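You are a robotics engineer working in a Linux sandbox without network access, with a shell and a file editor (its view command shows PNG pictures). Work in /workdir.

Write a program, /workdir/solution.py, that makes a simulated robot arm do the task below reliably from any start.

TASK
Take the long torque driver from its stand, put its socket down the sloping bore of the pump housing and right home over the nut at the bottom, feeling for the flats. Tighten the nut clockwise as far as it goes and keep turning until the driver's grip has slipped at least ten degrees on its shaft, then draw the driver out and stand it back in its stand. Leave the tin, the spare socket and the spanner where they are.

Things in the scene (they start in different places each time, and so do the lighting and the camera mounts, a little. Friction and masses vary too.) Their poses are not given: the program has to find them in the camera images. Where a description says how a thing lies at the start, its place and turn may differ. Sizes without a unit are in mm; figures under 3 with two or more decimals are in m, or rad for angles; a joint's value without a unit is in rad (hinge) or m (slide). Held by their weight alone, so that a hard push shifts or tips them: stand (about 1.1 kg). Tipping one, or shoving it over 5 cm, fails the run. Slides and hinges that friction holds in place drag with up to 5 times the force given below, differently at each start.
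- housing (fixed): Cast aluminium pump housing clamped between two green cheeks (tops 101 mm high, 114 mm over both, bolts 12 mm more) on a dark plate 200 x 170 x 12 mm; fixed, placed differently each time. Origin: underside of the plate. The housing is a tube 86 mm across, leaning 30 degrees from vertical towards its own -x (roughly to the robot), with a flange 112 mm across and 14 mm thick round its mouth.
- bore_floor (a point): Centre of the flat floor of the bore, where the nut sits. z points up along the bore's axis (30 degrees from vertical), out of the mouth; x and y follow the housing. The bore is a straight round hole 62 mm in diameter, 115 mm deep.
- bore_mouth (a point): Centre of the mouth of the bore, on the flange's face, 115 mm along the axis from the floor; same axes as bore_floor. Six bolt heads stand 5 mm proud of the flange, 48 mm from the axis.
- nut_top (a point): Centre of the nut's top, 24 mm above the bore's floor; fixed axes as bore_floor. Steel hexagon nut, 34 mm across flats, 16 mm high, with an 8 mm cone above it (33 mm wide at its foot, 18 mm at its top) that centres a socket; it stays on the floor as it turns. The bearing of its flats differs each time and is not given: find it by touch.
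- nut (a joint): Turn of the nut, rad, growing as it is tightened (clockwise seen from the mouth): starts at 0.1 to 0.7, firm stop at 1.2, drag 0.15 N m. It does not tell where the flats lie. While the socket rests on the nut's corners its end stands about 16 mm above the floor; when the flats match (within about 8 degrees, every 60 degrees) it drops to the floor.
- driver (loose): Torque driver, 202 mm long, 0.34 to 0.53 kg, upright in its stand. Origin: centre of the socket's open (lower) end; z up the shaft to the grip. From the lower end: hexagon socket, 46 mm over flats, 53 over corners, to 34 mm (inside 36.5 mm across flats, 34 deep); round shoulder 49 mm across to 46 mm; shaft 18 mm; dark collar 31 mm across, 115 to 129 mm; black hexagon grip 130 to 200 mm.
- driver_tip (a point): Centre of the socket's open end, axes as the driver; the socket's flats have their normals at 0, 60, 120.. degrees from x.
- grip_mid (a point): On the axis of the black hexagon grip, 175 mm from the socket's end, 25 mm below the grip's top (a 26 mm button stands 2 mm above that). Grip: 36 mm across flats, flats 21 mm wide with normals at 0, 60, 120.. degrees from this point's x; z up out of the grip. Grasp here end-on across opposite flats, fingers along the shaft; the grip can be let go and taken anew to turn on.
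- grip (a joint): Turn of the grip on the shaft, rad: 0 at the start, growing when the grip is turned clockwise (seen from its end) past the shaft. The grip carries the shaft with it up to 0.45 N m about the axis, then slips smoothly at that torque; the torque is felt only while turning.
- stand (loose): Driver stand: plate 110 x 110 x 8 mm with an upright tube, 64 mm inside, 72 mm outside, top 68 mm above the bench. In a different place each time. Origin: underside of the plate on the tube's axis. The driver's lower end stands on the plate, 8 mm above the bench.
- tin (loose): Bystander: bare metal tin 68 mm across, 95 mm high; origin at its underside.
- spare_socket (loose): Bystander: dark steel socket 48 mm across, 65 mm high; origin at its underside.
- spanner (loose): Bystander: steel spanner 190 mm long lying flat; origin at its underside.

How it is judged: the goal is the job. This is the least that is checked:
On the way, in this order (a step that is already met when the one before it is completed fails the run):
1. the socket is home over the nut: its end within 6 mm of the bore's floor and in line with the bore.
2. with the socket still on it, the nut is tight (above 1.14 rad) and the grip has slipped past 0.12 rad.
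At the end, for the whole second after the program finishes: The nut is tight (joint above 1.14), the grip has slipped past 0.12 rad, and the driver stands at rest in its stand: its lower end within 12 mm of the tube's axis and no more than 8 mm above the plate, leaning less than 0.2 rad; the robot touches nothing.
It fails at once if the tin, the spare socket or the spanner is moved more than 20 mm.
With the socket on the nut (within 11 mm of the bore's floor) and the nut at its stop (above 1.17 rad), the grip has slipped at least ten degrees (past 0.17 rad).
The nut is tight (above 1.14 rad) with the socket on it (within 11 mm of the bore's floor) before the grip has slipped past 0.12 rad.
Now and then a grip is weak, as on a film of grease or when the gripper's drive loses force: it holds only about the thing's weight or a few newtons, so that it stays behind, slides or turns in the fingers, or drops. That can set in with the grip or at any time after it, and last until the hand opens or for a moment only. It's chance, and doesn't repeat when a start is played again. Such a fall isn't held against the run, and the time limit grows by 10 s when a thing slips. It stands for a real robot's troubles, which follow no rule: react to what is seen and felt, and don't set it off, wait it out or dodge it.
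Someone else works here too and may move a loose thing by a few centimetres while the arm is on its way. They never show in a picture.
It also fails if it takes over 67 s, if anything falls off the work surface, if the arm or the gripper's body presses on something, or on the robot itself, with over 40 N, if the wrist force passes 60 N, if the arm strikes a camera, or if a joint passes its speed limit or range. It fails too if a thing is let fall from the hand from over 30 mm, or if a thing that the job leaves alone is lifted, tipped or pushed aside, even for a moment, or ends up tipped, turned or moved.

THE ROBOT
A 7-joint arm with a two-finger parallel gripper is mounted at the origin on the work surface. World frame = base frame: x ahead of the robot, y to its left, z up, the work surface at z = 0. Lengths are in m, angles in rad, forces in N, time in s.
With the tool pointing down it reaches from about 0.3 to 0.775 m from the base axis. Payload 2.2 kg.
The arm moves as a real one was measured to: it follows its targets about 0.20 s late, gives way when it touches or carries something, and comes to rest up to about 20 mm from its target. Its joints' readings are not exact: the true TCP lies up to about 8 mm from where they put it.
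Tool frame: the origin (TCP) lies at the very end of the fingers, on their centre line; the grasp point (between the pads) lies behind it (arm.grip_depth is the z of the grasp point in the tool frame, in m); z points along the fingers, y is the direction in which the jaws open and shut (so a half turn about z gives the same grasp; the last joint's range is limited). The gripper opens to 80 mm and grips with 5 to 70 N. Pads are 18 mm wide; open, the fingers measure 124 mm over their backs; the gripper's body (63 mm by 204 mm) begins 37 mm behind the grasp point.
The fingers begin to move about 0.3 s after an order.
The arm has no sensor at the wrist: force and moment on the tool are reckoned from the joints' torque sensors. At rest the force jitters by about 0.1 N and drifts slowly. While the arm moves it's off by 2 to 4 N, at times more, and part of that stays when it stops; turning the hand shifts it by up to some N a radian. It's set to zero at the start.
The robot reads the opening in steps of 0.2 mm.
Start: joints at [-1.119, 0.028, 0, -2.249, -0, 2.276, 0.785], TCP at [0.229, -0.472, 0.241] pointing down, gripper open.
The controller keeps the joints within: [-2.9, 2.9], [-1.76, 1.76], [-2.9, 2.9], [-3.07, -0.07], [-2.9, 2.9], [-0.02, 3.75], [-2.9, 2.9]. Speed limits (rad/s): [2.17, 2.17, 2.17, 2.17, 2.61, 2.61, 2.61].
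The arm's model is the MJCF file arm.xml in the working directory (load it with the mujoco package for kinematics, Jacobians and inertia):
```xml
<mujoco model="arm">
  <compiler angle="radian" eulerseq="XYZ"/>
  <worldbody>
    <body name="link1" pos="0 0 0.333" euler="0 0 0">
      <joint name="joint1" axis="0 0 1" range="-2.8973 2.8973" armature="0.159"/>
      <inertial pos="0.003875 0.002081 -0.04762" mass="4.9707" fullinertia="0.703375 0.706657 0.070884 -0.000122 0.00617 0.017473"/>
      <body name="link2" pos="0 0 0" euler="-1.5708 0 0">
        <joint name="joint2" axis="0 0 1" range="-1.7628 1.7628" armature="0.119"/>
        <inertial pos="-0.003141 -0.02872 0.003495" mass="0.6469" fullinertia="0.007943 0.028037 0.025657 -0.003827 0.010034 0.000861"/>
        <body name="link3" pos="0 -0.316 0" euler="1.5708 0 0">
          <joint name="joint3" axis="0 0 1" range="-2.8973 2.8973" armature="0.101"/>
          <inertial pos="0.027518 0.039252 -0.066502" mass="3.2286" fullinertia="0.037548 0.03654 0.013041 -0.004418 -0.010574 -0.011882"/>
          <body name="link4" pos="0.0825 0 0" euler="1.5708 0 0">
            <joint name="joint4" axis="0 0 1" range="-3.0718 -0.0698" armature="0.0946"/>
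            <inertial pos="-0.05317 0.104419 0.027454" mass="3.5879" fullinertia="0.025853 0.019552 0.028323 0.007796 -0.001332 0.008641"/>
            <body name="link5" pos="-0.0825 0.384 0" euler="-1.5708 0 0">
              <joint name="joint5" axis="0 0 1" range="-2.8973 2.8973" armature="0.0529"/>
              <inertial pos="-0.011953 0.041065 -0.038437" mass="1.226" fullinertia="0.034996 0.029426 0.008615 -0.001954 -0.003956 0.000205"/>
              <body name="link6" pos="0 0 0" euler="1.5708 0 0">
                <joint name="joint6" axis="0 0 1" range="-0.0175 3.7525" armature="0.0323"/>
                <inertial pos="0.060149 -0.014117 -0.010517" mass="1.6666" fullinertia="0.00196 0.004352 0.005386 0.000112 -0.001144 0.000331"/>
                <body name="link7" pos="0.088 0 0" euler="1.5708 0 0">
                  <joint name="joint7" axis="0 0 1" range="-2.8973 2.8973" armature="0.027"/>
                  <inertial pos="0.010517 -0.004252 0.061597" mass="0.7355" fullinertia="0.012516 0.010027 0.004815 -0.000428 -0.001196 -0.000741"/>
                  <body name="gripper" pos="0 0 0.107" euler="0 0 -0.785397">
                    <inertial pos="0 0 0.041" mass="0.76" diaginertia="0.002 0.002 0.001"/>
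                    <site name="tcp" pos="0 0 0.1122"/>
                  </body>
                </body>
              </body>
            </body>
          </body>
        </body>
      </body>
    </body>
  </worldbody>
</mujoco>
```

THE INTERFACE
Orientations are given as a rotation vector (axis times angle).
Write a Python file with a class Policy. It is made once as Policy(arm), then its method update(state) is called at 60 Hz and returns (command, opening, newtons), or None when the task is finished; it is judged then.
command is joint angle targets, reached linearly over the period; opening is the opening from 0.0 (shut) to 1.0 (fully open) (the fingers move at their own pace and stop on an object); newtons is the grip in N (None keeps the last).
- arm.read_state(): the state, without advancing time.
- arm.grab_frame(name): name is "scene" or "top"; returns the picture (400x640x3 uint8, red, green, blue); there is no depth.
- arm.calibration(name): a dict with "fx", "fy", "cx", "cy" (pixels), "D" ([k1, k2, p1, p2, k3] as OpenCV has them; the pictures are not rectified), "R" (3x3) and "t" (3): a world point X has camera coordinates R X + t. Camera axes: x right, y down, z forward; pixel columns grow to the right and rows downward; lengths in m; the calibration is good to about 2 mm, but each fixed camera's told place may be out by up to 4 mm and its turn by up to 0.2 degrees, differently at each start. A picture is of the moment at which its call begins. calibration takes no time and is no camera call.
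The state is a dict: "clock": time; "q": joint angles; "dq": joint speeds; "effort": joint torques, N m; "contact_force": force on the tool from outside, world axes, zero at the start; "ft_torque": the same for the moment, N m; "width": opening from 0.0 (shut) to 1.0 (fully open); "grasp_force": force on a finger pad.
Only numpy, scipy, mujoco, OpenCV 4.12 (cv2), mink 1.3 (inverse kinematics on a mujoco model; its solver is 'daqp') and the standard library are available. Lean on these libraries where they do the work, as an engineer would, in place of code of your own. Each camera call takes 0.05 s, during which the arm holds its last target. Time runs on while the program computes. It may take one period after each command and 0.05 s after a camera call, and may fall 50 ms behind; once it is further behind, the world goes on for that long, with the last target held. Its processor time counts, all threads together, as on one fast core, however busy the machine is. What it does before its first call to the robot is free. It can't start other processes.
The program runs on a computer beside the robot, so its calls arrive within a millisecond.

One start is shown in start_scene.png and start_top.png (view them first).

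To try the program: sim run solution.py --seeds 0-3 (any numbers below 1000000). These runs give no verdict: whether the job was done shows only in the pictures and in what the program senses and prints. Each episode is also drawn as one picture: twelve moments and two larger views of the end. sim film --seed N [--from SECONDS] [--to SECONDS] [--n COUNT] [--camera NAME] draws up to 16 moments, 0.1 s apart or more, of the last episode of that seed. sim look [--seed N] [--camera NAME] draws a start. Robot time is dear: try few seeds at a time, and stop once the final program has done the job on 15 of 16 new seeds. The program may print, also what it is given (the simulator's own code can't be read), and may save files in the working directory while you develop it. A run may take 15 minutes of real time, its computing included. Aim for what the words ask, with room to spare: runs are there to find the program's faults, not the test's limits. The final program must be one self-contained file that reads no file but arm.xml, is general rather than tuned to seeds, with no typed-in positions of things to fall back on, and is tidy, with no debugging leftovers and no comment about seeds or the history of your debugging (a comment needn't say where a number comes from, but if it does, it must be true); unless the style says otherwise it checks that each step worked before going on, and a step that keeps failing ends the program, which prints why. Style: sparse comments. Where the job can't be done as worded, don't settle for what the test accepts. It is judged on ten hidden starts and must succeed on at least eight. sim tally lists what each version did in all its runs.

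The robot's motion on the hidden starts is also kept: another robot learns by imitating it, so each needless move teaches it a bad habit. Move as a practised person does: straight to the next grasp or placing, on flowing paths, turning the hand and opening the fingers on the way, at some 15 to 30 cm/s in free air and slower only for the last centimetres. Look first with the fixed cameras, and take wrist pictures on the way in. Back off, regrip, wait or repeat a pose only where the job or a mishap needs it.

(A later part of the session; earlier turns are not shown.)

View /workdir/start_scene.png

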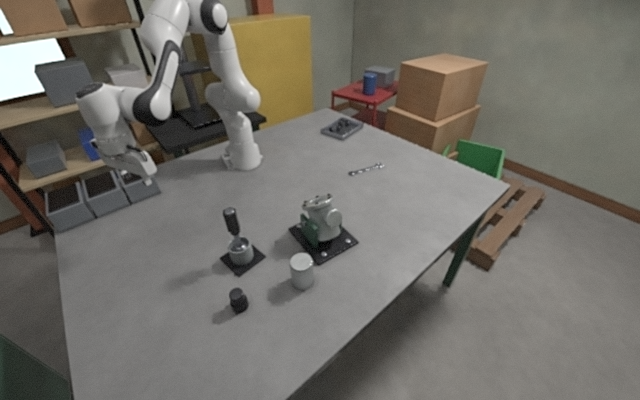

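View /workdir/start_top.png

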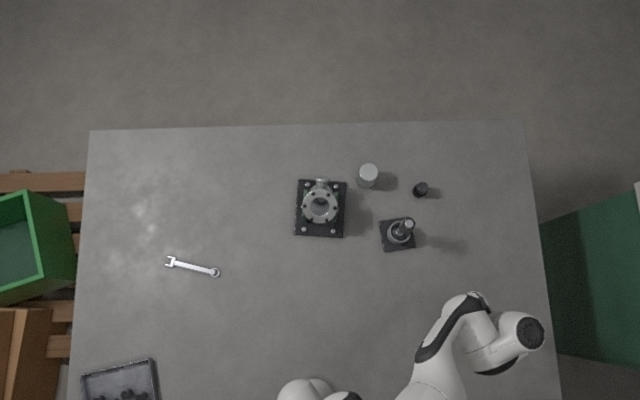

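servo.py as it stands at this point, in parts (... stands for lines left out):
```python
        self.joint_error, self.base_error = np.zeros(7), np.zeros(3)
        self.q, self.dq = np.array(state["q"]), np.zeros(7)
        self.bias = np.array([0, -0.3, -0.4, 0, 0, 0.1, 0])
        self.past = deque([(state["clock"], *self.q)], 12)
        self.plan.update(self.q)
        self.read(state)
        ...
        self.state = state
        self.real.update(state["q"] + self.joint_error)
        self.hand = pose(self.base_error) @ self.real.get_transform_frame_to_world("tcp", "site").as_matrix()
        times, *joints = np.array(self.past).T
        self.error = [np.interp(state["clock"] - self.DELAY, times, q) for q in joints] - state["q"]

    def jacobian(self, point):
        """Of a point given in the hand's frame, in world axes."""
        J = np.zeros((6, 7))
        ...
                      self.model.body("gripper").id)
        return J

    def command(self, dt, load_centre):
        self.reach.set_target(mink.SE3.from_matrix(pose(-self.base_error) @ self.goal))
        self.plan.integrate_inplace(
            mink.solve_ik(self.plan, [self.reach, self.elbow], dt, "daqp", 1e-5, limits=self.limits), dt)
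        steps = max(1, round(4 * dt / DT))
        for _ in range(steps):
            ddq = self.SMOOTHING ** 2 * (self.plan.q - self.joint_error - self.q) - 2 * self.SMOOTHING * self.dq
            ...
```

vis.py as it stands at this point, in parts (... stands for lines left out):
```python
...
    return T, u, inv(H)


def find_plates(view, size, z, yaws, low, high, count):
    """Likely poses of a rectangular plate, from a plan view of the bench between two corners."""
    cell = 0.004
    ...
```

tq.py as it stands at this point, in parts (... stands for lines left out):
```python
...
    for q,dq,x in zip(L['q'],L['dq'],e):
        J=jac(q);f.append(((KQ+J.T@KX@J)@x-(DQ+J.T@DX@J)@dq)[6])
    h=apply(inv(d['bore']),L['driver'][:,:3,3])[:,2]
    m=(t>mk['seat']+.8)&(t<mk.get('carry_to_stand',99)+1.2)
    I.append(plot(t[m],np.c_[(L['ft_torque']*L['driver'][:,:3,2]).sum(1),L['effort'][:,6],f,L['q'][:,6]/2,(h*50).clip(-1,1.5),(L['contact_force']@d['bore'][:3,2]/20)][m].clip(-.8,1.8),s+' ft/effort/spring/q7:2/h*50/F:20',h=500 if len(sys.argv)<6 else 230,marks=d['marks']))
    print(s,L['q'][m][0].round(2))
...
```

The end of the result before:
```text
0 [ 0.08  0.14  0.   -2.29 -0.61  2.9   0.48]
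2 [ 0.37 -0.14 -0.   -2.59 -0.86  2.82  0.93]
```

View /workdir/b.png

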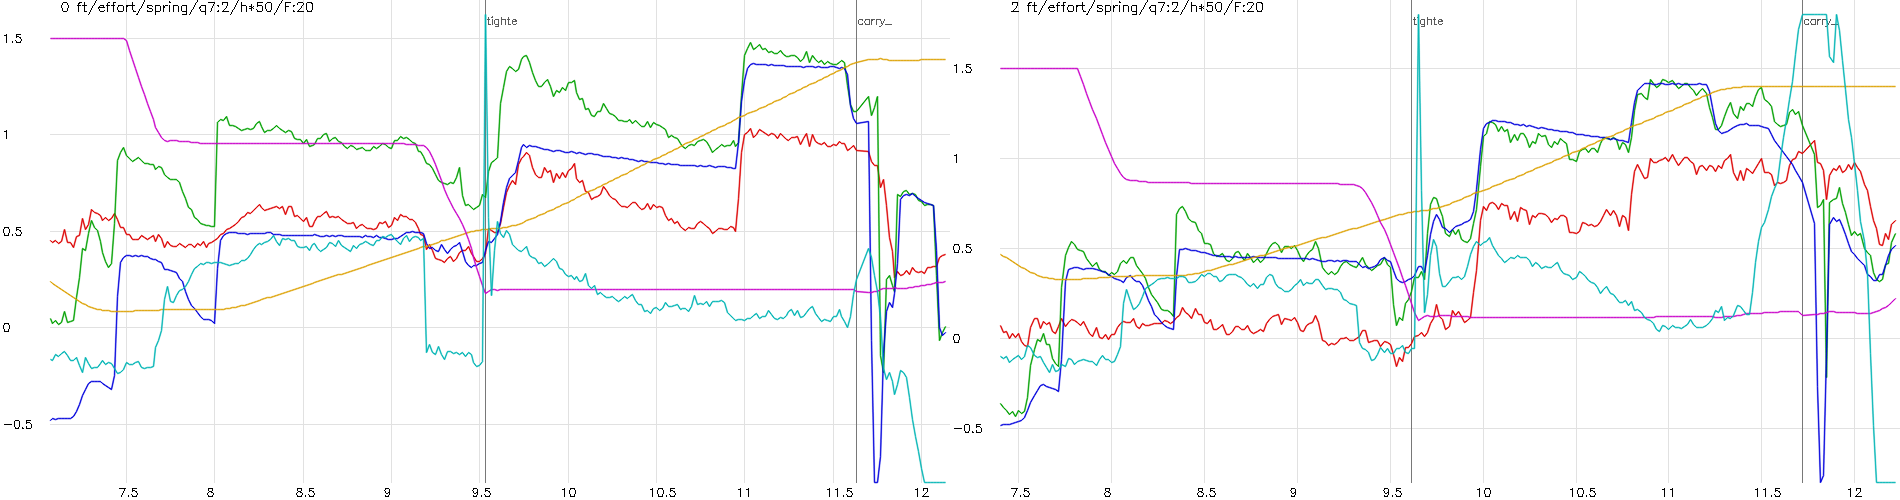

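```bash
cd /workdir; cat > ed.py <<'E'
class Ed:
    def __init__(s,f): s.f=f;s.s=open(f).read()
    def r(s,a,b):
        assert s.s.count(a)==1,(a,s.s.count(a));s.s=s.s.replace(a,b);s.w()
    def b(s,a,b,new):
        i=s.s.index(a);j=s.s.index(b,i) if b else len(s.s);s.s=s.s[:i]+new+s.s[j:];s.w()
    def w(s): open(s.f,'w').write(s.s)
E
python - <<'E'
from ed import Ed
e=Ed('servo.py')
e.r('''deque([(state["clock"], *self.q)], 12)''','''deque([(state["clock"], *self.q, *self.q)], 12)''')
e.b('        times, *joints','    def jacobian','''        J = self.flange = self.jacobian([0, 0, -0.1122])
        self.K = self.JOINT_K + J.T @ self.FLANGE_K @ J
        self.D = self.JOINT_D + J.T @ self.FLANGE_D @ J
        times, *columns = np.array(self.past).T
        due = np.array([np.interp(state["clock"] - self.DELAY, times, c) for c in columns])
        self.error = due[:7] - state["q"]
        self.wrist_torque = self.K[6] @ (due[7:] - state["q"]) - self.D[6] @ state["dq"]

''')
e.r('''load_centre):
''','''load_centre, lead):
        """The next targets, `lead` seconds ahead to bridge the hold during a camera call."""
''')
e.b('        steps = max',None,'''        steps, before = max(1, round(4 * dt / DT)), self.dq.copy()
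        for _ in range(steps):
            pull = self.SMOOTHING * (self.plan.q - self.joint_error - self.q) - 2 * self.dq
            self.dq += self.SMOOTHING * pull * dt / steps
            self.q += self.dq * dt / steps
        error = np.zeros(7) if self.yielding else self.error.clip(-0.01, 0.01)
        self.bias = (self.bias + 2 / (1 + 3 * norm(self.dq)) * dt * self.K @ error).clip(-2, 2)
        torque = (self.real.get_inertia_matrix() @ (self.dq - before) / dt + self.D @ self.dq + self.bias
                  + 0.9 * self.FRICTION * np.tanh(self.dq / 0.015 + error / 0.003)
                  + self.flange[2] * self.HAND_WEIGHT
                  + self.jacobian(load_centre)[:3].T @ (self.load * UP + self.push))
        target = self.q + 0.4 * error + np.linalg.solve(self.K, torque)
        self.past.append((self.state["clock"], *self.q, *target))
        low, high = self.model.jnt_range.T
        return (target + lead * self.dq).clip(low + 0.03, high - 0.03)
''')
e=Ed('job.py')
e.b('class Policy',None,'''class Policy:
    """Each step is a generator that sets `aim`, the wanted pose of the driver, once per period."""

    def __init__(self, arm):
        model = mujoco.MjModel.from_xml_path("arm.xml")
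        self.arm = arm
        self.state = arm.read_state()
        self.servo = Servo(model, self.state)
        self.proper_hold = pose((0, 0, GRIP_MID + arm.grip_depth), DOWN @ rot(UP * SIXTH / 2))
        self.hold = self.eased_hold = self.proper_hold
        # Covariance of the errors of the joints (7), the base (3), the hold's place (3) and its tilt (2).
        self.doubt = np.diag([0.003] * 7 + [0.002] * 3 + [1] * 5) ** 2
        self.aim = self.driver
        self.place = "stand"
        self.holding = self.slipped = self.tight = False
        self.opening, self.held_width, self.turned = 1.0, 0.0, 0.0
        self.force = np.zeros(3)
        self.dt, self.speed, self.lead = DT, 0.0, 0.0
        self.first = {}
        self.job = self.run()

    def update(self, state):
        self.dt = float(np.clip(state["clock"] - self.state["clock"], DT, 0.07))
        self.state, self.lead = state, 0.0
        self.servo.read(state)
        self.force += 0.25 * (state["contact_force"] - self.force)
        try:
            next(self.job)
        except StopIteration:
            return None
        except GiveUp as why:
            print(f"Giving up: {why}.")
            return None
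        change = self.hold @ inv(self.eased_hold)
        self.eased_hold = pose(limit(change[:3, 3], 0.06 * self.dt),
                               rot(limit(rotvec(change[:3, :3]), 0.5 * self.dt))) @ self.eased_hold
        self.servo.goal = self.aim @ inv(self.eased_hold)
        return self.servo.command(self.dt, apply(self.hold, 0.1 * UP), self.lead), self.opening, 70.0

    @property
    def driver(self):
        """Pose of the driver in the hand, or where the open hand would hold it."""
        return self.servo.hand @ self.hold

    @property
    def width(self):
        return 0.08 * self.state["width"]

    @property
    def wrist(self):
        return self.state["q"][6]

    @property
    def weak(self):
        return self.slipped or self.state["grasp_force"] < 30 or self.width > self.held_width + 0.0015

    def height(self, frame):
        return apply(inv(frame), self.driver[:3, 3])[2]

    # ---- looking

    def look(self, name):
        shift = self.first[name].shift if name in self.first else (0, 0)
        view = View(self.arm.grab_frame(name), self.arm.calibration(name), shift)
        view.blockers = [(HAND, self.servo.hand)]
        self.lead = 0.05
        return view

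    def survey(self):
        self.first = {name: self.look(name) for name in ("top", "scene")}
        views = list(self.first.values())

        def best(shape, size, z, yaws, count):
            plates = find_plates(views[0], size, z, np.radians(yaws), (0.2, -0.6), (0.9, 0.6), count)
            return best_fit(shape, plates, views, ON_BENCH, 0.5)

        self.housing = best(HOUSING, (0.2, 0.17), 0.012, np.arange(-48, 49, 6), 2)
        self.housing, u, _ = fit(HOUSING, self.housing, views, ON_BENCH, 1.0)
        views[0].shift, views[1].shift = u[6:8], u[8:10]
        self.bore = self.housing @ MOUTH @ pose(-BORE_DEPTH * UP)
        self.stand = best(STAND, (0.11, 0.11), STAND_FLOOR, np.arange(-45, 45, 7.5), 6)
        self.first_stand = self.stand
        if min(support(HOUSING, self.housing, views), support(STAND, self.stand, views)) < 0.45:
            raise GiveUp("the housing or the stand is not to be seen")
        if not self.find_in_stand(views):
            raise GiveUp("the driver is not to be seen in its stand")

    def find_in_stand(self, views):
        for v in views:
            v.blockers.append((STAND, self.stand))
        T = search(DRIVER, [pose(self.stand[:3, 3] + STAND_FLOOR * UP)], disc(0.012, 0.002), views)
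        T = fit(DRIVER, T, views, UPRIGHT)[0]
        bearings = np.radians(np.arange(-30, 30, 4))
        misfit = sum(grip_misfit(v, self.stand, fit(DRIVER, T, [v], UPRIGHT)[0], bearings) for v in views)
        self.resting = T @ flat(0, 0, bearings[misfit.argmin()])
        return support(DRIVER, self.resting, views)[0] > 0.45

    def find_in_bore(self):
        """Let go in the bore, the driver leans downhill."""
        view = self.look("scene")
        view.blockers.append((HOUSING, self.housing))
        view.backdrop = self.first["scene"].grey
        x, y, z = self.bore[:3, :3].T
        poses = [pose(self.bore[:3, 3], rot(-a * y) @ self.in_line(self.bore)) for a in np.arange(0, 0.24, 0.015)]
        T = search(DRIVER, poses, np.outer(np.arange(0, 0.03, 0.002), z), [view])
        basis = np.c_[np.r_[0.005 * z, 0 * z], np.r_[0 * y, 0.03 * y], np.r_[0 * x, 0.01 * x], 0.002 * np.eye(6, 3)]
        self.resting = fit(DRIVER, T, [view], basis)[0]
        return support(DRIVER, self.resting, [view])[0] > 0.4

    def watch_stand(self):
        """Follow the stand, and the driver if it is in it, should someone have moved them."""
        view = self.look("scene")
        view.blockers.append((DRIVER, self.driver if self.holding else self.resting))
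        before = self.stand
        turned = [before @ flat(0, 0, a) for a in (-0.3, -0.15, 0, 0.15, 0.3)]
        self.stand = best_fit(STAND, [before, search(STAND, turned, disc(0.08, 0.005), [view])], [view], ON_BENCH)
        view.blockers.pop()
        if not self.holding and norm((self.stand - before)[:3, 3]) > 0.004:
            self.find_in_stand([view])

    def error_basis(self):
        """Twist of the held driver, about its tip, for a unit of each error in `doubt`."""
        R, lever = self.servo.hand[:3, :3], self.driver[:3, 3] - self.servo.hand[:3, 3]
        return np.c_[self.servo.jacobian(self.hold[:3, 3]), np.eye(6, 3), np.eye(6, 3) @ R,
                     np.r_[np.cross(R.T[:2], lever).T, R[:, :2]]]

    def doubt_hold(self, tilt):
        self.doubt[10:], self.doubt[:, 10:] = 0, 0
        self.doubt[10:, 10:] = np.diag([0.005, 0.0003, 0.005, 0.004, tilt]) ** 2

    def correct(self, errors):
        self.servo.joint_error += errors[:7]
        self.servo.base_error += errors[7:10]
        self.hold = pose(errors[10:13], rot((*errors[13:], 0))) @ self.hold
        self.servo.read(self.state)

    def pin(self, point, axes, spread):
        """Refine the errors, knowing that along the axes the driver's tip is level with the point."""
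        B = axes @ self.error_basis()[:3]
        gain = self.doubt @ B.T @ inv(B @ self.doubt @ B.T + np.diag(spread) ** 2)
        self.correct(gain @ axes @ (point - self.driver[:3, 3]))
        self.doubt -= gain @ B @ self.doubt

    def watch_driver(self, name="scene"):
        """Refine the arm's and the hold's errors from a picture of the driver in the hand."""
        view = self.look(name)
        view.blockers += [(HOUSING, self.housing), (STAND, self.stand)]
        if norm((self.driver - self.first_stand)[:2, 3]) > 0.1:
            view.backdrop = self.first[name].grey
        if name == "scene":
            self.check_hold(view)
        root = np.linalg.cholesky(self.doubt + np.diag([0.0005] * 7 + [0.0002] * 6 + [0.002] * 2) ** 2)
        _, u, cov = fit(DRIVER, self.driver, [view], self.error_basis() @ root,
                        0.2 if name == "scene" else 0.4, (2, 1.5, 1, 0.8))
        self.correct(root @ u[:-2])
        self.doubt = root @ cov[:-2, :-2] @ root.T

    def check_hold(self, view):
        """Notice if the driver has slid or swung between the pads, and take up its new hold."""
        hand, T = self.servo.hand, self.driver
        basis = self.error_basis()[:, [7, 8, 9, 12, 14]] * [0.002, 0.002, 0.002, 0.003, 0.02]
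        swung = [hand @ pose(R=rot((0, a, 0))) @ self.hold for a in np.linspace(-0.56, 0.56, 15)]
        moves = np.mgrid[-0.006:0.007:0.003, 0:1, -0.012:0.03:0.003].reshape(3, -1).T @ hand[:3, :3].T
        same, other = (fit(DRIVER, S, [view], basis, 0, (2, 1))[0] for S in (T, search(DRIVER, swung, moves, [view])))
        score = support(DRIVER, other, [view])
        if norm((other - T)[:3, 3]) > 0.007 and score > max(0.4, support(DRIVER, same, [view]) + 0.05):
            self.hold, self.slipped = inv(hand) @ other, True
            self.doubt_hold(0.03)

    # ---- moving

    def tick(self):
        yield
        if self.holding:
            self.held_width = min(self.held_width, self.width)
            if self.width < 0.031:
                raise Mishap("the driver slid out of the fingers")

    def wait(self, seconds, until=lambda: False):
        end = self.state["clock"] + seconds
        while self.state["clock"] < end and not until():
            yield from self.tick()
        return until()

    def travel(self, legs, R=None, speed=0.3, arrive=0.0, steady=(0, 0), looks=(), target=None, stop=None):
        """Take `aim` along Bezier legs, turning to R except over the `steady` first and last lengths.
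        `looks` are (distance to go, action) pairs; the path shifts as the point target() does.
        Returns True if stop() cut it short."""
        s, points = path(self.aim[:3, 3], *legs)
        R0 = self.aim[:3, :3]
        turn = np.zeros(3) if R is None else rotvec(R @ R0.T)
        share = np.interp(s, [min(steady[0], 0.3 * s[-1]), max(s[-1] - steady[1], 0.7 * s[-1])], [0, 1])
        share = share ** 2 * (3 - 2 * share)
        speeds = np.minimum(speed, 1.4 / (norm(turn) * np.gradient(share, s) + 1e-6))
        speeds[0], speeds[-1] = self.speed, arrive
        times = timetable(s, points, speeds)
        looks, origin, shift = list(looks), target() if target else 0, np.zeros(3)
        t, behind, due, self.speed = 0.0, 0.0, None, 0.0
        while t < times[-1] or behind > 0.002 or due:
            if due:
                due()
            if target:
                shift += limit(target() - origin - shift, 0.12 * self.dt)
                behind = norm(target() - origin - shift)
            t += self.dt * (0.2 if behind > 0.004 and times[-1] - t < 0.3 + behind / 0.12 else 1)
            *p, k, done = (np.interp(t, times, x) for x in (*points.T, share, s))
            self.aim = pose(p + shift, rot(k * turn) @ R0)
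            due = looks.pop(0)[1] if looks and s[-1] - done <= looks[0][0] else None
            self.lead += 0.03 if due else 0
            yield from self.tick()
            if stop and stop():
                return True
        self.speed = arrive
        return False

    def in_line(self, frame, spin=0.0):
        """The present orientation, stood on the frame's axis and turned anticlockwise about it."""
        return rot(spin * frame[:3, 2]) @ rot(lean(self.aim, frame[:3, 2])) @ self.aim[:3, :3]

    def resistance(self, direction, newtons):
        """A test for whether something has stopped a move in the direction."""
        zero = self.force.copy()

        def test():
            along = direction @ self.servo.jacobian(np.zeros(3))[:3]
            lag, opposed = along @ self.servo.error, (zero - self.force) @ direction > newtons
            return along @ self.state["dq"] < 0.01 and lag > (0.002 if opposed else 0.004 + newtons / 600)
        return test

    def press(self, newtons, rate):
        """For one period, bear on the driver down the bore and turn it clockwise, giving way sideways."""
        axis = self.bore[:3, 2]
        self.servo.push += limit(-newtons * axis - self.servo.push, 30 * self.dt)
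        ahead = (self.driver - self.aim)[:3, 3]
        sink = np.clip(10 * (0.001 * newtons + 0.001 - ahead @ axis), -0.01, 0.025)
        aside = ahead - ahead @ axis * axis
        self.aim = nudge(self.aim, np.r_[aside - sink * axis, -rate * axis] * self.dt)
        yield from self.tick()
        if self.weak:
            raise Mishap("the grip is weak")
        if rate > 0 and self.servo.plan.q[6] > 2.75:
            raise Mishap("the wrist can turn no further")

    # ---- steps

    def grasp_turn(self):
        """Orientation on a pair of the resting driver's flats that leaves the wrist room to turn."""
        p, here = self.resting[:3, 3], self.aim[:3, 3]
        wrist = self.servo.plan.q[6] + np.arctan2(p[1], p[0]) - np.arctan2(here[1], here[0])
        most = 2.1 if self.tight else 0.8 if self.place == "stand" else 0.2
        spin = np.clip(wrist - np.clip(wrist, -0.5, most), -2.5, 2.5)
        R = self.resting[:3, :3].T @ self.in_line(self.resting, spin)
        return self.in_line(self.resting, spin - wrap(np.arctan2(R[1, 0], R[0, 0]), SIXTH))

    def take(self):
        p, axis = self.resting[:3, 3], self.resting[:3, 2]
        fingers = apply(inv(self.resting) @ self.aim, GRIP_MID * UP) - GRIP_MID * UP
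        if fingers[2] > 0.025 or norm(fingers[:2]) > 0.045:
            looks = [(0.16, self.watch_stand), (0.012, self.watch_stand)] if self.place == "stand" else []
            over = 0.05 + min(0.06, norm(fingers[:2]))
            yield from self.travel([[p + over * axis, p + 0.05 * axis]], self.grasp_turn(), arrive=0.09,
                                   steady=(0, 0.01), looks=looks, target=lambda: self.resting[:3, 3])
            p = self.resting[:3, 3]
            if (yield from self.travel([[p + 0.02 * axis]], self.grasp_turn(), 0.09, 0.08,
                                       stop=self.resistance(-axis, 6))):
                raise Mishap("the fingers met something on the way to the grip")
            self.opening = 0.0
            yield from self.travel([[p]], speed=0.08, stop=self.resistance(-axis, 6))
        else:
            yield from self.travel([[p]], self.in_line(self.resting), 0.01)
            yield from self.travel([[p]], self.grasp_turn())
        yield from self.close()

    def close(self):
        self.opening = 0.0
        yield from self.wait(1.5, lambda: self.width < 0.05)
        self.servo.yielding = True
        yield from self.wait(0.5, lambda: self.state["grasp_force"] > 50 and self.width < 0.038)
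        if not 0.034 < self.width < 0.043:
            raise Mishap("the fingers did not close on the grip")
        self.holding, self.held_width = True, self.width
        self.doubt_hold(0.01)
        self.pin(self.resting[:3, 3], self.servo.hand[:3, [0, 2]].T, [0.003, 0.0015])
        self.aim, self.eased_hold = self.driver, self.hold
        if self.weak:
            raise Mishap("the grip is weak")
        self.servo.load = 4.3

    def let_go(self):
        self.holding = self.slipped = False
        self.opening, self.speed = 1.0, 0.0
        self.servo.load, self.servo.push = 0.0, np.zeros(3)
        self.aim = self.aim @ inv(self.eased_hold) @ self.proper_hold
        self.hold = self.eased_hold = self.proper_hold
        if not (yield from self.wait(2, lambda: self.width > 0.055)):
            raise GiveUp("the fingers do not open")
        self.servo.yielding = False

    def lift(self):
        if (yield from self.travel([[(*self.aim[:2, 3], STAND_RIM + 0.015)]], self.in_line(self.stand), 0.2, 0.2,
                                   looks=[(0.02, self.watch_driver)], stop=lambda: self.weak)):
            yield from self.lower()
            raise Mishap("the grip is weak")
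        self.servo.yielding = False

    def carry_to_bore(self):
        axis, mouth = self.bore[:3, 2], apply(self.bore, BORE_DEPTH * UP)
        # With the hand crosswise the top camera can see the driver past it.
        R = self.bore[:3, :3] @ rot(0.4 * UP) @ DOWN @ self.proper_hold[:3, :3]
        side, top = self.watch_driver, lambda: self.watch_driver("top")
        yield from self.travel([[(*self.aim[:2, 3], mouth[2] + 0.1), mouth + 0.1 * axis, mouth + 0.018 * axis]], R,
                               arrive=0.04, steady=(0, 0.04),
                               looks=[(0.17, side), (0.1, top), (0.05, top), (0.015, side)])

    def enter(self, frame, rim):
        """Pass the socket through a rim; if it catches, look again and try around the spot."""
        for x, y in [(0, 0), (0, 0), *ring(0.009, 6)[[0, 3, 1, 4, 2, 5]]]:
            if self.speed == 0 or norm(self.hold - self.eased_hold) > 0.01:
                yield from self.travel([[apply(frame, (x, y, rim + 0.01))]], speed=0.06)
                yield from self.wait(1.5, lambda: norm(self.hold - self.eased_hold) < 0.001)
                yield from self.wait(0.25)
                self.watch_driver()
            if not (yield from self.travel([[apply(frame, (x, y, rim - 0.018))]], speed=0.045, arrive=0.045,
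                                           stop=self.resistance(-frame[:3, 2], 4))):
                self.servo.yielding = True
                return
            print("The socket caught on the rim.")
        raise GiveUp("the socket keeps catching on the rim")

    def descend(self):
        """Down the bore to the nut, cocking the wrist on the way."""
        touch = self.resistance(-self.bore[:3, 2], 8)
        R = self.in_line(self.bore, np.clip(self.wrist + 0.1, 0, 2.5))
        if not (yield from self.travel([[apply(self.bore, 0.028 * UP)]], R, 0.12, 0.035, stop=touch)):
            yield from self.travel([[apply(self.bore, 0.015 * UP)]], speed=0.035, stop=touch)

    def seat(self):
        """Turn under a light push until the flats match, and let the socket sink to the floor."""
        heights, end = deque(maxlen=12), self.state["clock"] + 8
        while self.state["clock"] < end:
            heights.append(self.height(self.bore))
            still = len(heights) == heights.maxlen and heights[0] - heights[-1] < 0.0007
            if still and heights[-1] < 0.0055:
                self.watch_driver()
                if self.height(self.bore) < 0.0055:
                    return
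            yield from self.press(4, 0.6 * still)
        raise Mishap("the socket does not go home")

    def tighten(self):
        """Turn until the torque steps up at the nut's stop, then on while the grip slips. Should no
        step be felt, turn through the play and the nut's longest travel before counting the slip."""
        play, longest, slip = 0.3, 1.1, 0.36
        start, done_before = self.wrist, self.turned
        angles, torques, stop = [], [], None
        while self.turned < longest + slip and (stop is None or angles[-1] < stop + slip):
            yield from self.press(1.5, 0.9)
            if self.height(self.bore) > 0.009:
                raise Mishap("the socket rode up the nut")
            angles.append(self.wrist - start)
            torques.append(self.servo.wrist_torque)
            self.turned = done_before + max(0, angles[-1] - play)
            now = np.median(torques[-5:])
            if stop is None and angles[-1] > play + 0.2:
                drag = np.median(torques[-14:-9])
                stop = angles[-1] if now > drag + 0.15 else None
            elif stop is not None and now < drag + 0.1:
                stop = None
        if np.median(torques[-10:]) < Servo.FRICTION[6] + 0.3:
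            self.turned = 0.0
            raise Mishap("the driver turns without the torque of a tight nut")
        self.tight = True

    def draw_out(self, unwind):
        """Turn back into the socket's play, so that it comes free of the nut, and leave the bore."""
        axis, out = self.bore[:3, 2], apply(self.bore, (BORE_DEPTH + 0.015) * UP)
        for back in (unwind, 0.06, -0.1, 0.06):
            for _ in range(round(abs(back) / 0.7 / DT)):
                yield from self.press(0, -0.7 * np.sign(back))
            self.servo.push = np.zeros(3)
            start, stuck = self.driver[:3, 3], self.resistance(axis, 18)
            if not (yield from self.travel([[start + 0.04 * axis, out - 0.04 * axis, out]], None, 0.16, 0.16,
                                           looks=[(0.06, self.watch_driver)],
                                           stop=lambda: stuck() or self.weak and self.height(self.bore) < 0.08)):
                self.servo.yielding = False
                return
            if self.weak:
                yield from self.travel([[apply(self.bore, min(self.height(self.bore), 0.018) * UP)]], speed=0.1)
                raise Mishap("the grip is weak")
            print("The socket sticks on the nut.")
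            yield from self.travel([[self.driver[:3, 3]]], speed=0.1)
        raise Mishap("the driver does not come out of the bore")

    def carry_to_stand(self):
        axis, mouth = self.bore[:3, 2], apply(self.bore, BORE_DEPTH * UP)
        rim = apply(self.stand, STAND_RIM * UP)
        yield from self.travel([[mouth + 0.1 * axis, (*rim[:2], mouth[2] + 0.1), rim + 0.018 * UP]],
                               self.in_line(self.stand), arrive=0.045, steady=(0.02, 0.05),
                               looks=[(0.2, self.watch_stand), (0.12, self.watch_driver), (0.05, self.watch_stand),
                                      (0.02, self.watch_driver)], target=lambda: self.stand[:3, 3])

    def lower(self):
        """Down the stand's tube until the plate is felt."""
        touch, (x, y) = self.resistance(-UP, 3), self.aim[:2, 3]
        if not (yield from self.travel([[(x, y, min(0.018, self.aim[2, 3]))]], None, 0.1, 0.03, stop=touch)):
            yield from self.travel([[(x, y, -0.004)]], speed=0.03, stop=touch)
        yield from self.wait(0.3, touch)
        self.aim = pose(UP * (self.driver - self.aim)[2, 3]) @ self.aim
        if self.height(self.stand) > STAND_FLOOR + 0.025:
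            raise GiveUp("the driver does not go down into the stand")

    def leave(self):
        yield from self.let_go()
        yield from self.travel([[self.aim[:3, 3] + 0.075 * UP]], speed=0.2)
        yield from self.wait(0.15)
        if not self.find_in_stand([self.look("scene")]):
            raise Mishap("the driver is not standing in its stand")

    def recover(self):
        """Open the hand and find where the driver has come to rest."""
        yield from self.let_go()
        yield from self.wait(0.35)
        if self.find_in_bore():
            self.place = "bore"
            return
        self.watch_stand()
        if not self.find_in_stand([self.look("scene")]):
            raise GiveUp("the driver is neither in the bore nor in its stand")
        self.place = "stand"

    def work(self):
        if self.place == "stand" and not self.tight:
            yield from self.take()
            yield from self.lift()
            yield from self.carry_to_bore()
            yield from self.enter(self.bore, BORE_DEPTH)
            yield from self.descend()
        elif self.place == "bore":
            yield from self.take()
            yield from self.travel([[apply(self.bore, self.height(self.bore) * UP)]], self.in_line(self.bore), 0.006)
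        else:
            return
        unwind = 0.0 if self.tight else 0.14
        if not self.tight:
            yield from self.seat()
            yield from self.tighten()
        yield from self.draw_out(unwind)
        yield from self.carry_to_stand()
        yield from self.enter(self.stand, STAND_RIM)
        yield from self.lower()

    def run(self):
        self.survey()
        for _ in range(6):
            try:
                yield from self.work()
                yield from self.leave()
                print("Done: the nut is tight and the driver is back in its stand.")
                return
            except Mishap as why:
                print(f"Mishap at {self.state['clock']:.1f} s: {why}.")
                yield from self.recover()
        raise GiveUp("too many mishaps")
''')
e=Ed('vis.py')
e.r('def find_plates','''def best_fit(shape, starts, views, basis, slack=0.0):
    return max((fit(shape, T, views, basis, slack)[0] for T in starts), key=lambda T: support(shape, T, views)[0])


def find_plates''')
E
sed -i "s/mk\['seat'\]+.8/mk['seat']-.5/; s/99)+1.2/99)/" tq.py
sh go.sh 0-3; python pl.py 0 2; python tq.py 0 1 2 3
```

View /workdir/a.png

View /workdir/b.png

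```text
seed 0: ran (1.61 s, 0.21 s of it while the program computed)
   {'wrist_N': 0.05, 'joint_speed': 0.0}
    Traceback (most recent call last):
    numpy._core._exceptions._UFuncOutputCastingError: Cannot cast ufunc 'multiply' output from dtype('float64') to dtype('bool') with casting rule 'same_kind'
    
    During handling of the above exception, another exception occurred:
    
    Traceback (most recent call last):
      File "/workdir/dev.py", line 919, in update
        try:r=super().update(st)
              ~~~~~~~~~~~~~~^^^^
      File "/workdir/dev.py", line 471, in update
        next(self.job)
        ~~~~^^^^^^^^^^
      File "/workdir/dev.py", line 896, in run
        self.survey()
        ~~~~~~~~~~~^^
      File "/workdir/dev.py", line 528, in survey
        if not self.find_in_stand(views):
               ~~~~~~~~~~~~~~~~~~^^^^^^^
      File "/workdir/dev.py", line 934, in g
        s.notes.append(f"{s.state['clock']:.2f} {n} {s.pics[-1]['name']} d{(s.driver-D)[:3,3]*1e3} st{(s.stand-S)[:3,3]*1e3} hold{(s.hold-s.proper_hold)[:3,3]*1e3} {np.round(r,2) if np.isscalar(r) else ''}");return r
                                                                                                                                                                     ~~~~~~~~^^^^^
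    numpy._core._exceptions._UFuncOutputCastingError: Cannot cast ufunc 'multiply' output from dtype('float64') to dtype('bool') with casting rule 'same_kind'
     
seed 1: ran (1.62 s, 0.22 s of it while the program computed)
   {'wrist_N': 0.05, 'joint_speed': 0.0}
    Traceback (most recent call last):
    numpy._core._exceptions._UFuncOutputCastingError: Cannot cast ufunc 'multiply' output from dtype('float64') to dtype('bool') with casting rule 'same_kind'
    
    During handling of the above exception, another exception occurred:
    
    Traceback (most recent call last):
      File "/workdir/dev.py", line 919, in update
        try:r=super().update(st)
              ~~~~~~~~~~~~~~^^^^
      File "/workdir/dev.py", line 471, in update
        next(self.job)
        ~~~~^^^^^^^^^^
      File "/workdir/dev.py", line 896, in run
        self.survey()
        ~~~~~~~~~~~^^
      File "/workdir/dev.py", line 528, in survey
        if not self.find_in_stand(views):
               ~~~~~~~~~~~~~~~~~~^^^^^^^
      File "/workdir/dev.py", line 934, in g
        s.notes.append(f"{s.state['clock']:.2f} {n} {s.pics[-1]['name']} d{(s.driver-D)[:3,3]*1e3} st{(s.stand-S)[:3,3]*1e3} hold{(s.hold-s.proper_hold)[:3,3]*1e3} {np.round(r,2) if np.isscalar(r) else ''}");return r
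                                                                                                                                                                     ~~~~~~~~^^^^^
    numpy._core._exceptions._UFuncOutputCastingError: Cannot cast ufunc 'multiply' output from dtype('float64') to dtype('bool') with casting rule 'same_kind'
     
seed 2: ran (1.62 s, 0.22 s of it while the program computed)
   {'wrist_N': 0.05, 'joint_speed': 0.0}
    Traceback (most recent call last):
    numpy._core._exceptions._UFuncOutputCastingError: Cannot cast ufunc 'multiply' output from dtype('float64') to dtype('bool') with casting rule 'same_kind'
    
    During handling of the above exception, another exception occurred:
    
    Traceback (most recent call last):
      File "/workdir/dev.py", line 919, in update
        try:r=super().update(st)
              ~~~~~~~~~~~~~~^^^^
      File "/workdir/dev.py", line 471, in update
        next(self.job)
        ~~~~^^^^^^^^^^
      File "/workdir/dev.py", line 896, in run
        self.survey()
        ~~~~~~~~~~~^^
      File "/workdir/dev.py", line 528, in survey
        if not self.find_in_stand(views):
               ~~~~~~~~~~~~~~~~~~^^^^^^^
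      File "/workdir/dev.py", line 934, in g
        s.notes.append(f"{s.state['clock']:.2f} {n} {s.pics[-1]['name']} d{(s.driver-D)[:3,3]*1e3} st{(s.stand-S)[:3,3]*1e3} hold{(s.hold-s.proper_hold)[:3,3]*1e3} {np.round(r,2) if np.isscalar(r) else ''}");return r
                                                                                                                                                                     ~~~~~~~~^^^^^
    numpy._core._exceptions._UFuncOutputCastingError: Cannot cast ufunc 'multiply' output from dtype('float64') to dtype('bool') with casting rule 'same_kind'
     
seed 3: ran (1.62 s, 0.22 s of it while the program computed)
   {'wrist_N': 0.05, 'joint_speed': 0.0}
    Traceback (most recent call last):
    numpy._core._exceptions._UFuncOutputCastingError: Cannot cast ufunc 'multiply' output from dtype('float64') to dtype('bool') with casting rule 'same_kind'
    
    During handling of the above exception, another exception occurred:
    
    Traceback (most recent call last):
      File "/workdir/dev.py", line 919, in update
        try:r=super().update(st)
              ~~~~~~~~~~~~~~^^^^
      File "/workdir/dev.py", line 471, in update
        next(self.job)
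        ~~~~^^^^^^^^^^
      File "/workdir/dev.py", line 896, in run
        self.survey()
        ~~~~~~~~~~~^^
      File "/workdir/dev.py", line 528, in survey
        if not self.find_in_stand(views):
               ~~~~~~~~~~~~~~~~~~^^^^^^^
      File "/workdir/dev.py", line 934, in g
        s.notes.append(f"{s.state['clock']:.2f} {n} {s.pics[-1]['name']} d{(s.driver-D)[:3,3]*1e3} st{(s.stand-S)[:3,3]*1e3} hold{(s.hold-s.proper_hold)[:3,3]*1e3} {np.round(r,2) if np.isscalar(r) else ''}");return r
                                                                                                                                                                     ~~~~~~~~^^^^^
    numpy._core._exceptions._UFuncOutputCastingError: Cannot cast ufunc 'multiply' output from dtype('float64') to dtype('bool') with casting rule 'same_kind'
     
4 run
Traceback (most recent call last):
  File "/workdir/pl.py", line 4, in <module>
    d=pickle.load(open(f'data/r{s}.pkl','rb'));L={k:np.array([l[k] for l in d['L']]) for k in d['L'][0]};t=L['clock'];B=d['bore'];print(s,*d['notes'],sep='\n  ')
                                                                                              ~~~~~~^^^
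IndexError: list index out of range
Traceback (most recent call last):
  File "/workdir/tq.py", line 5, in <module>
    d=pickle.load(open(f'data/r{s}.pkl','rb'));L={k:np.array([l[k] for l in d['L']]) for k in d['L'][0]};t=L['clock'];mk={n:x for x,n in d['marks']}
                                                                                              ~~~~~~^^^
IndexError: list index out of range
```

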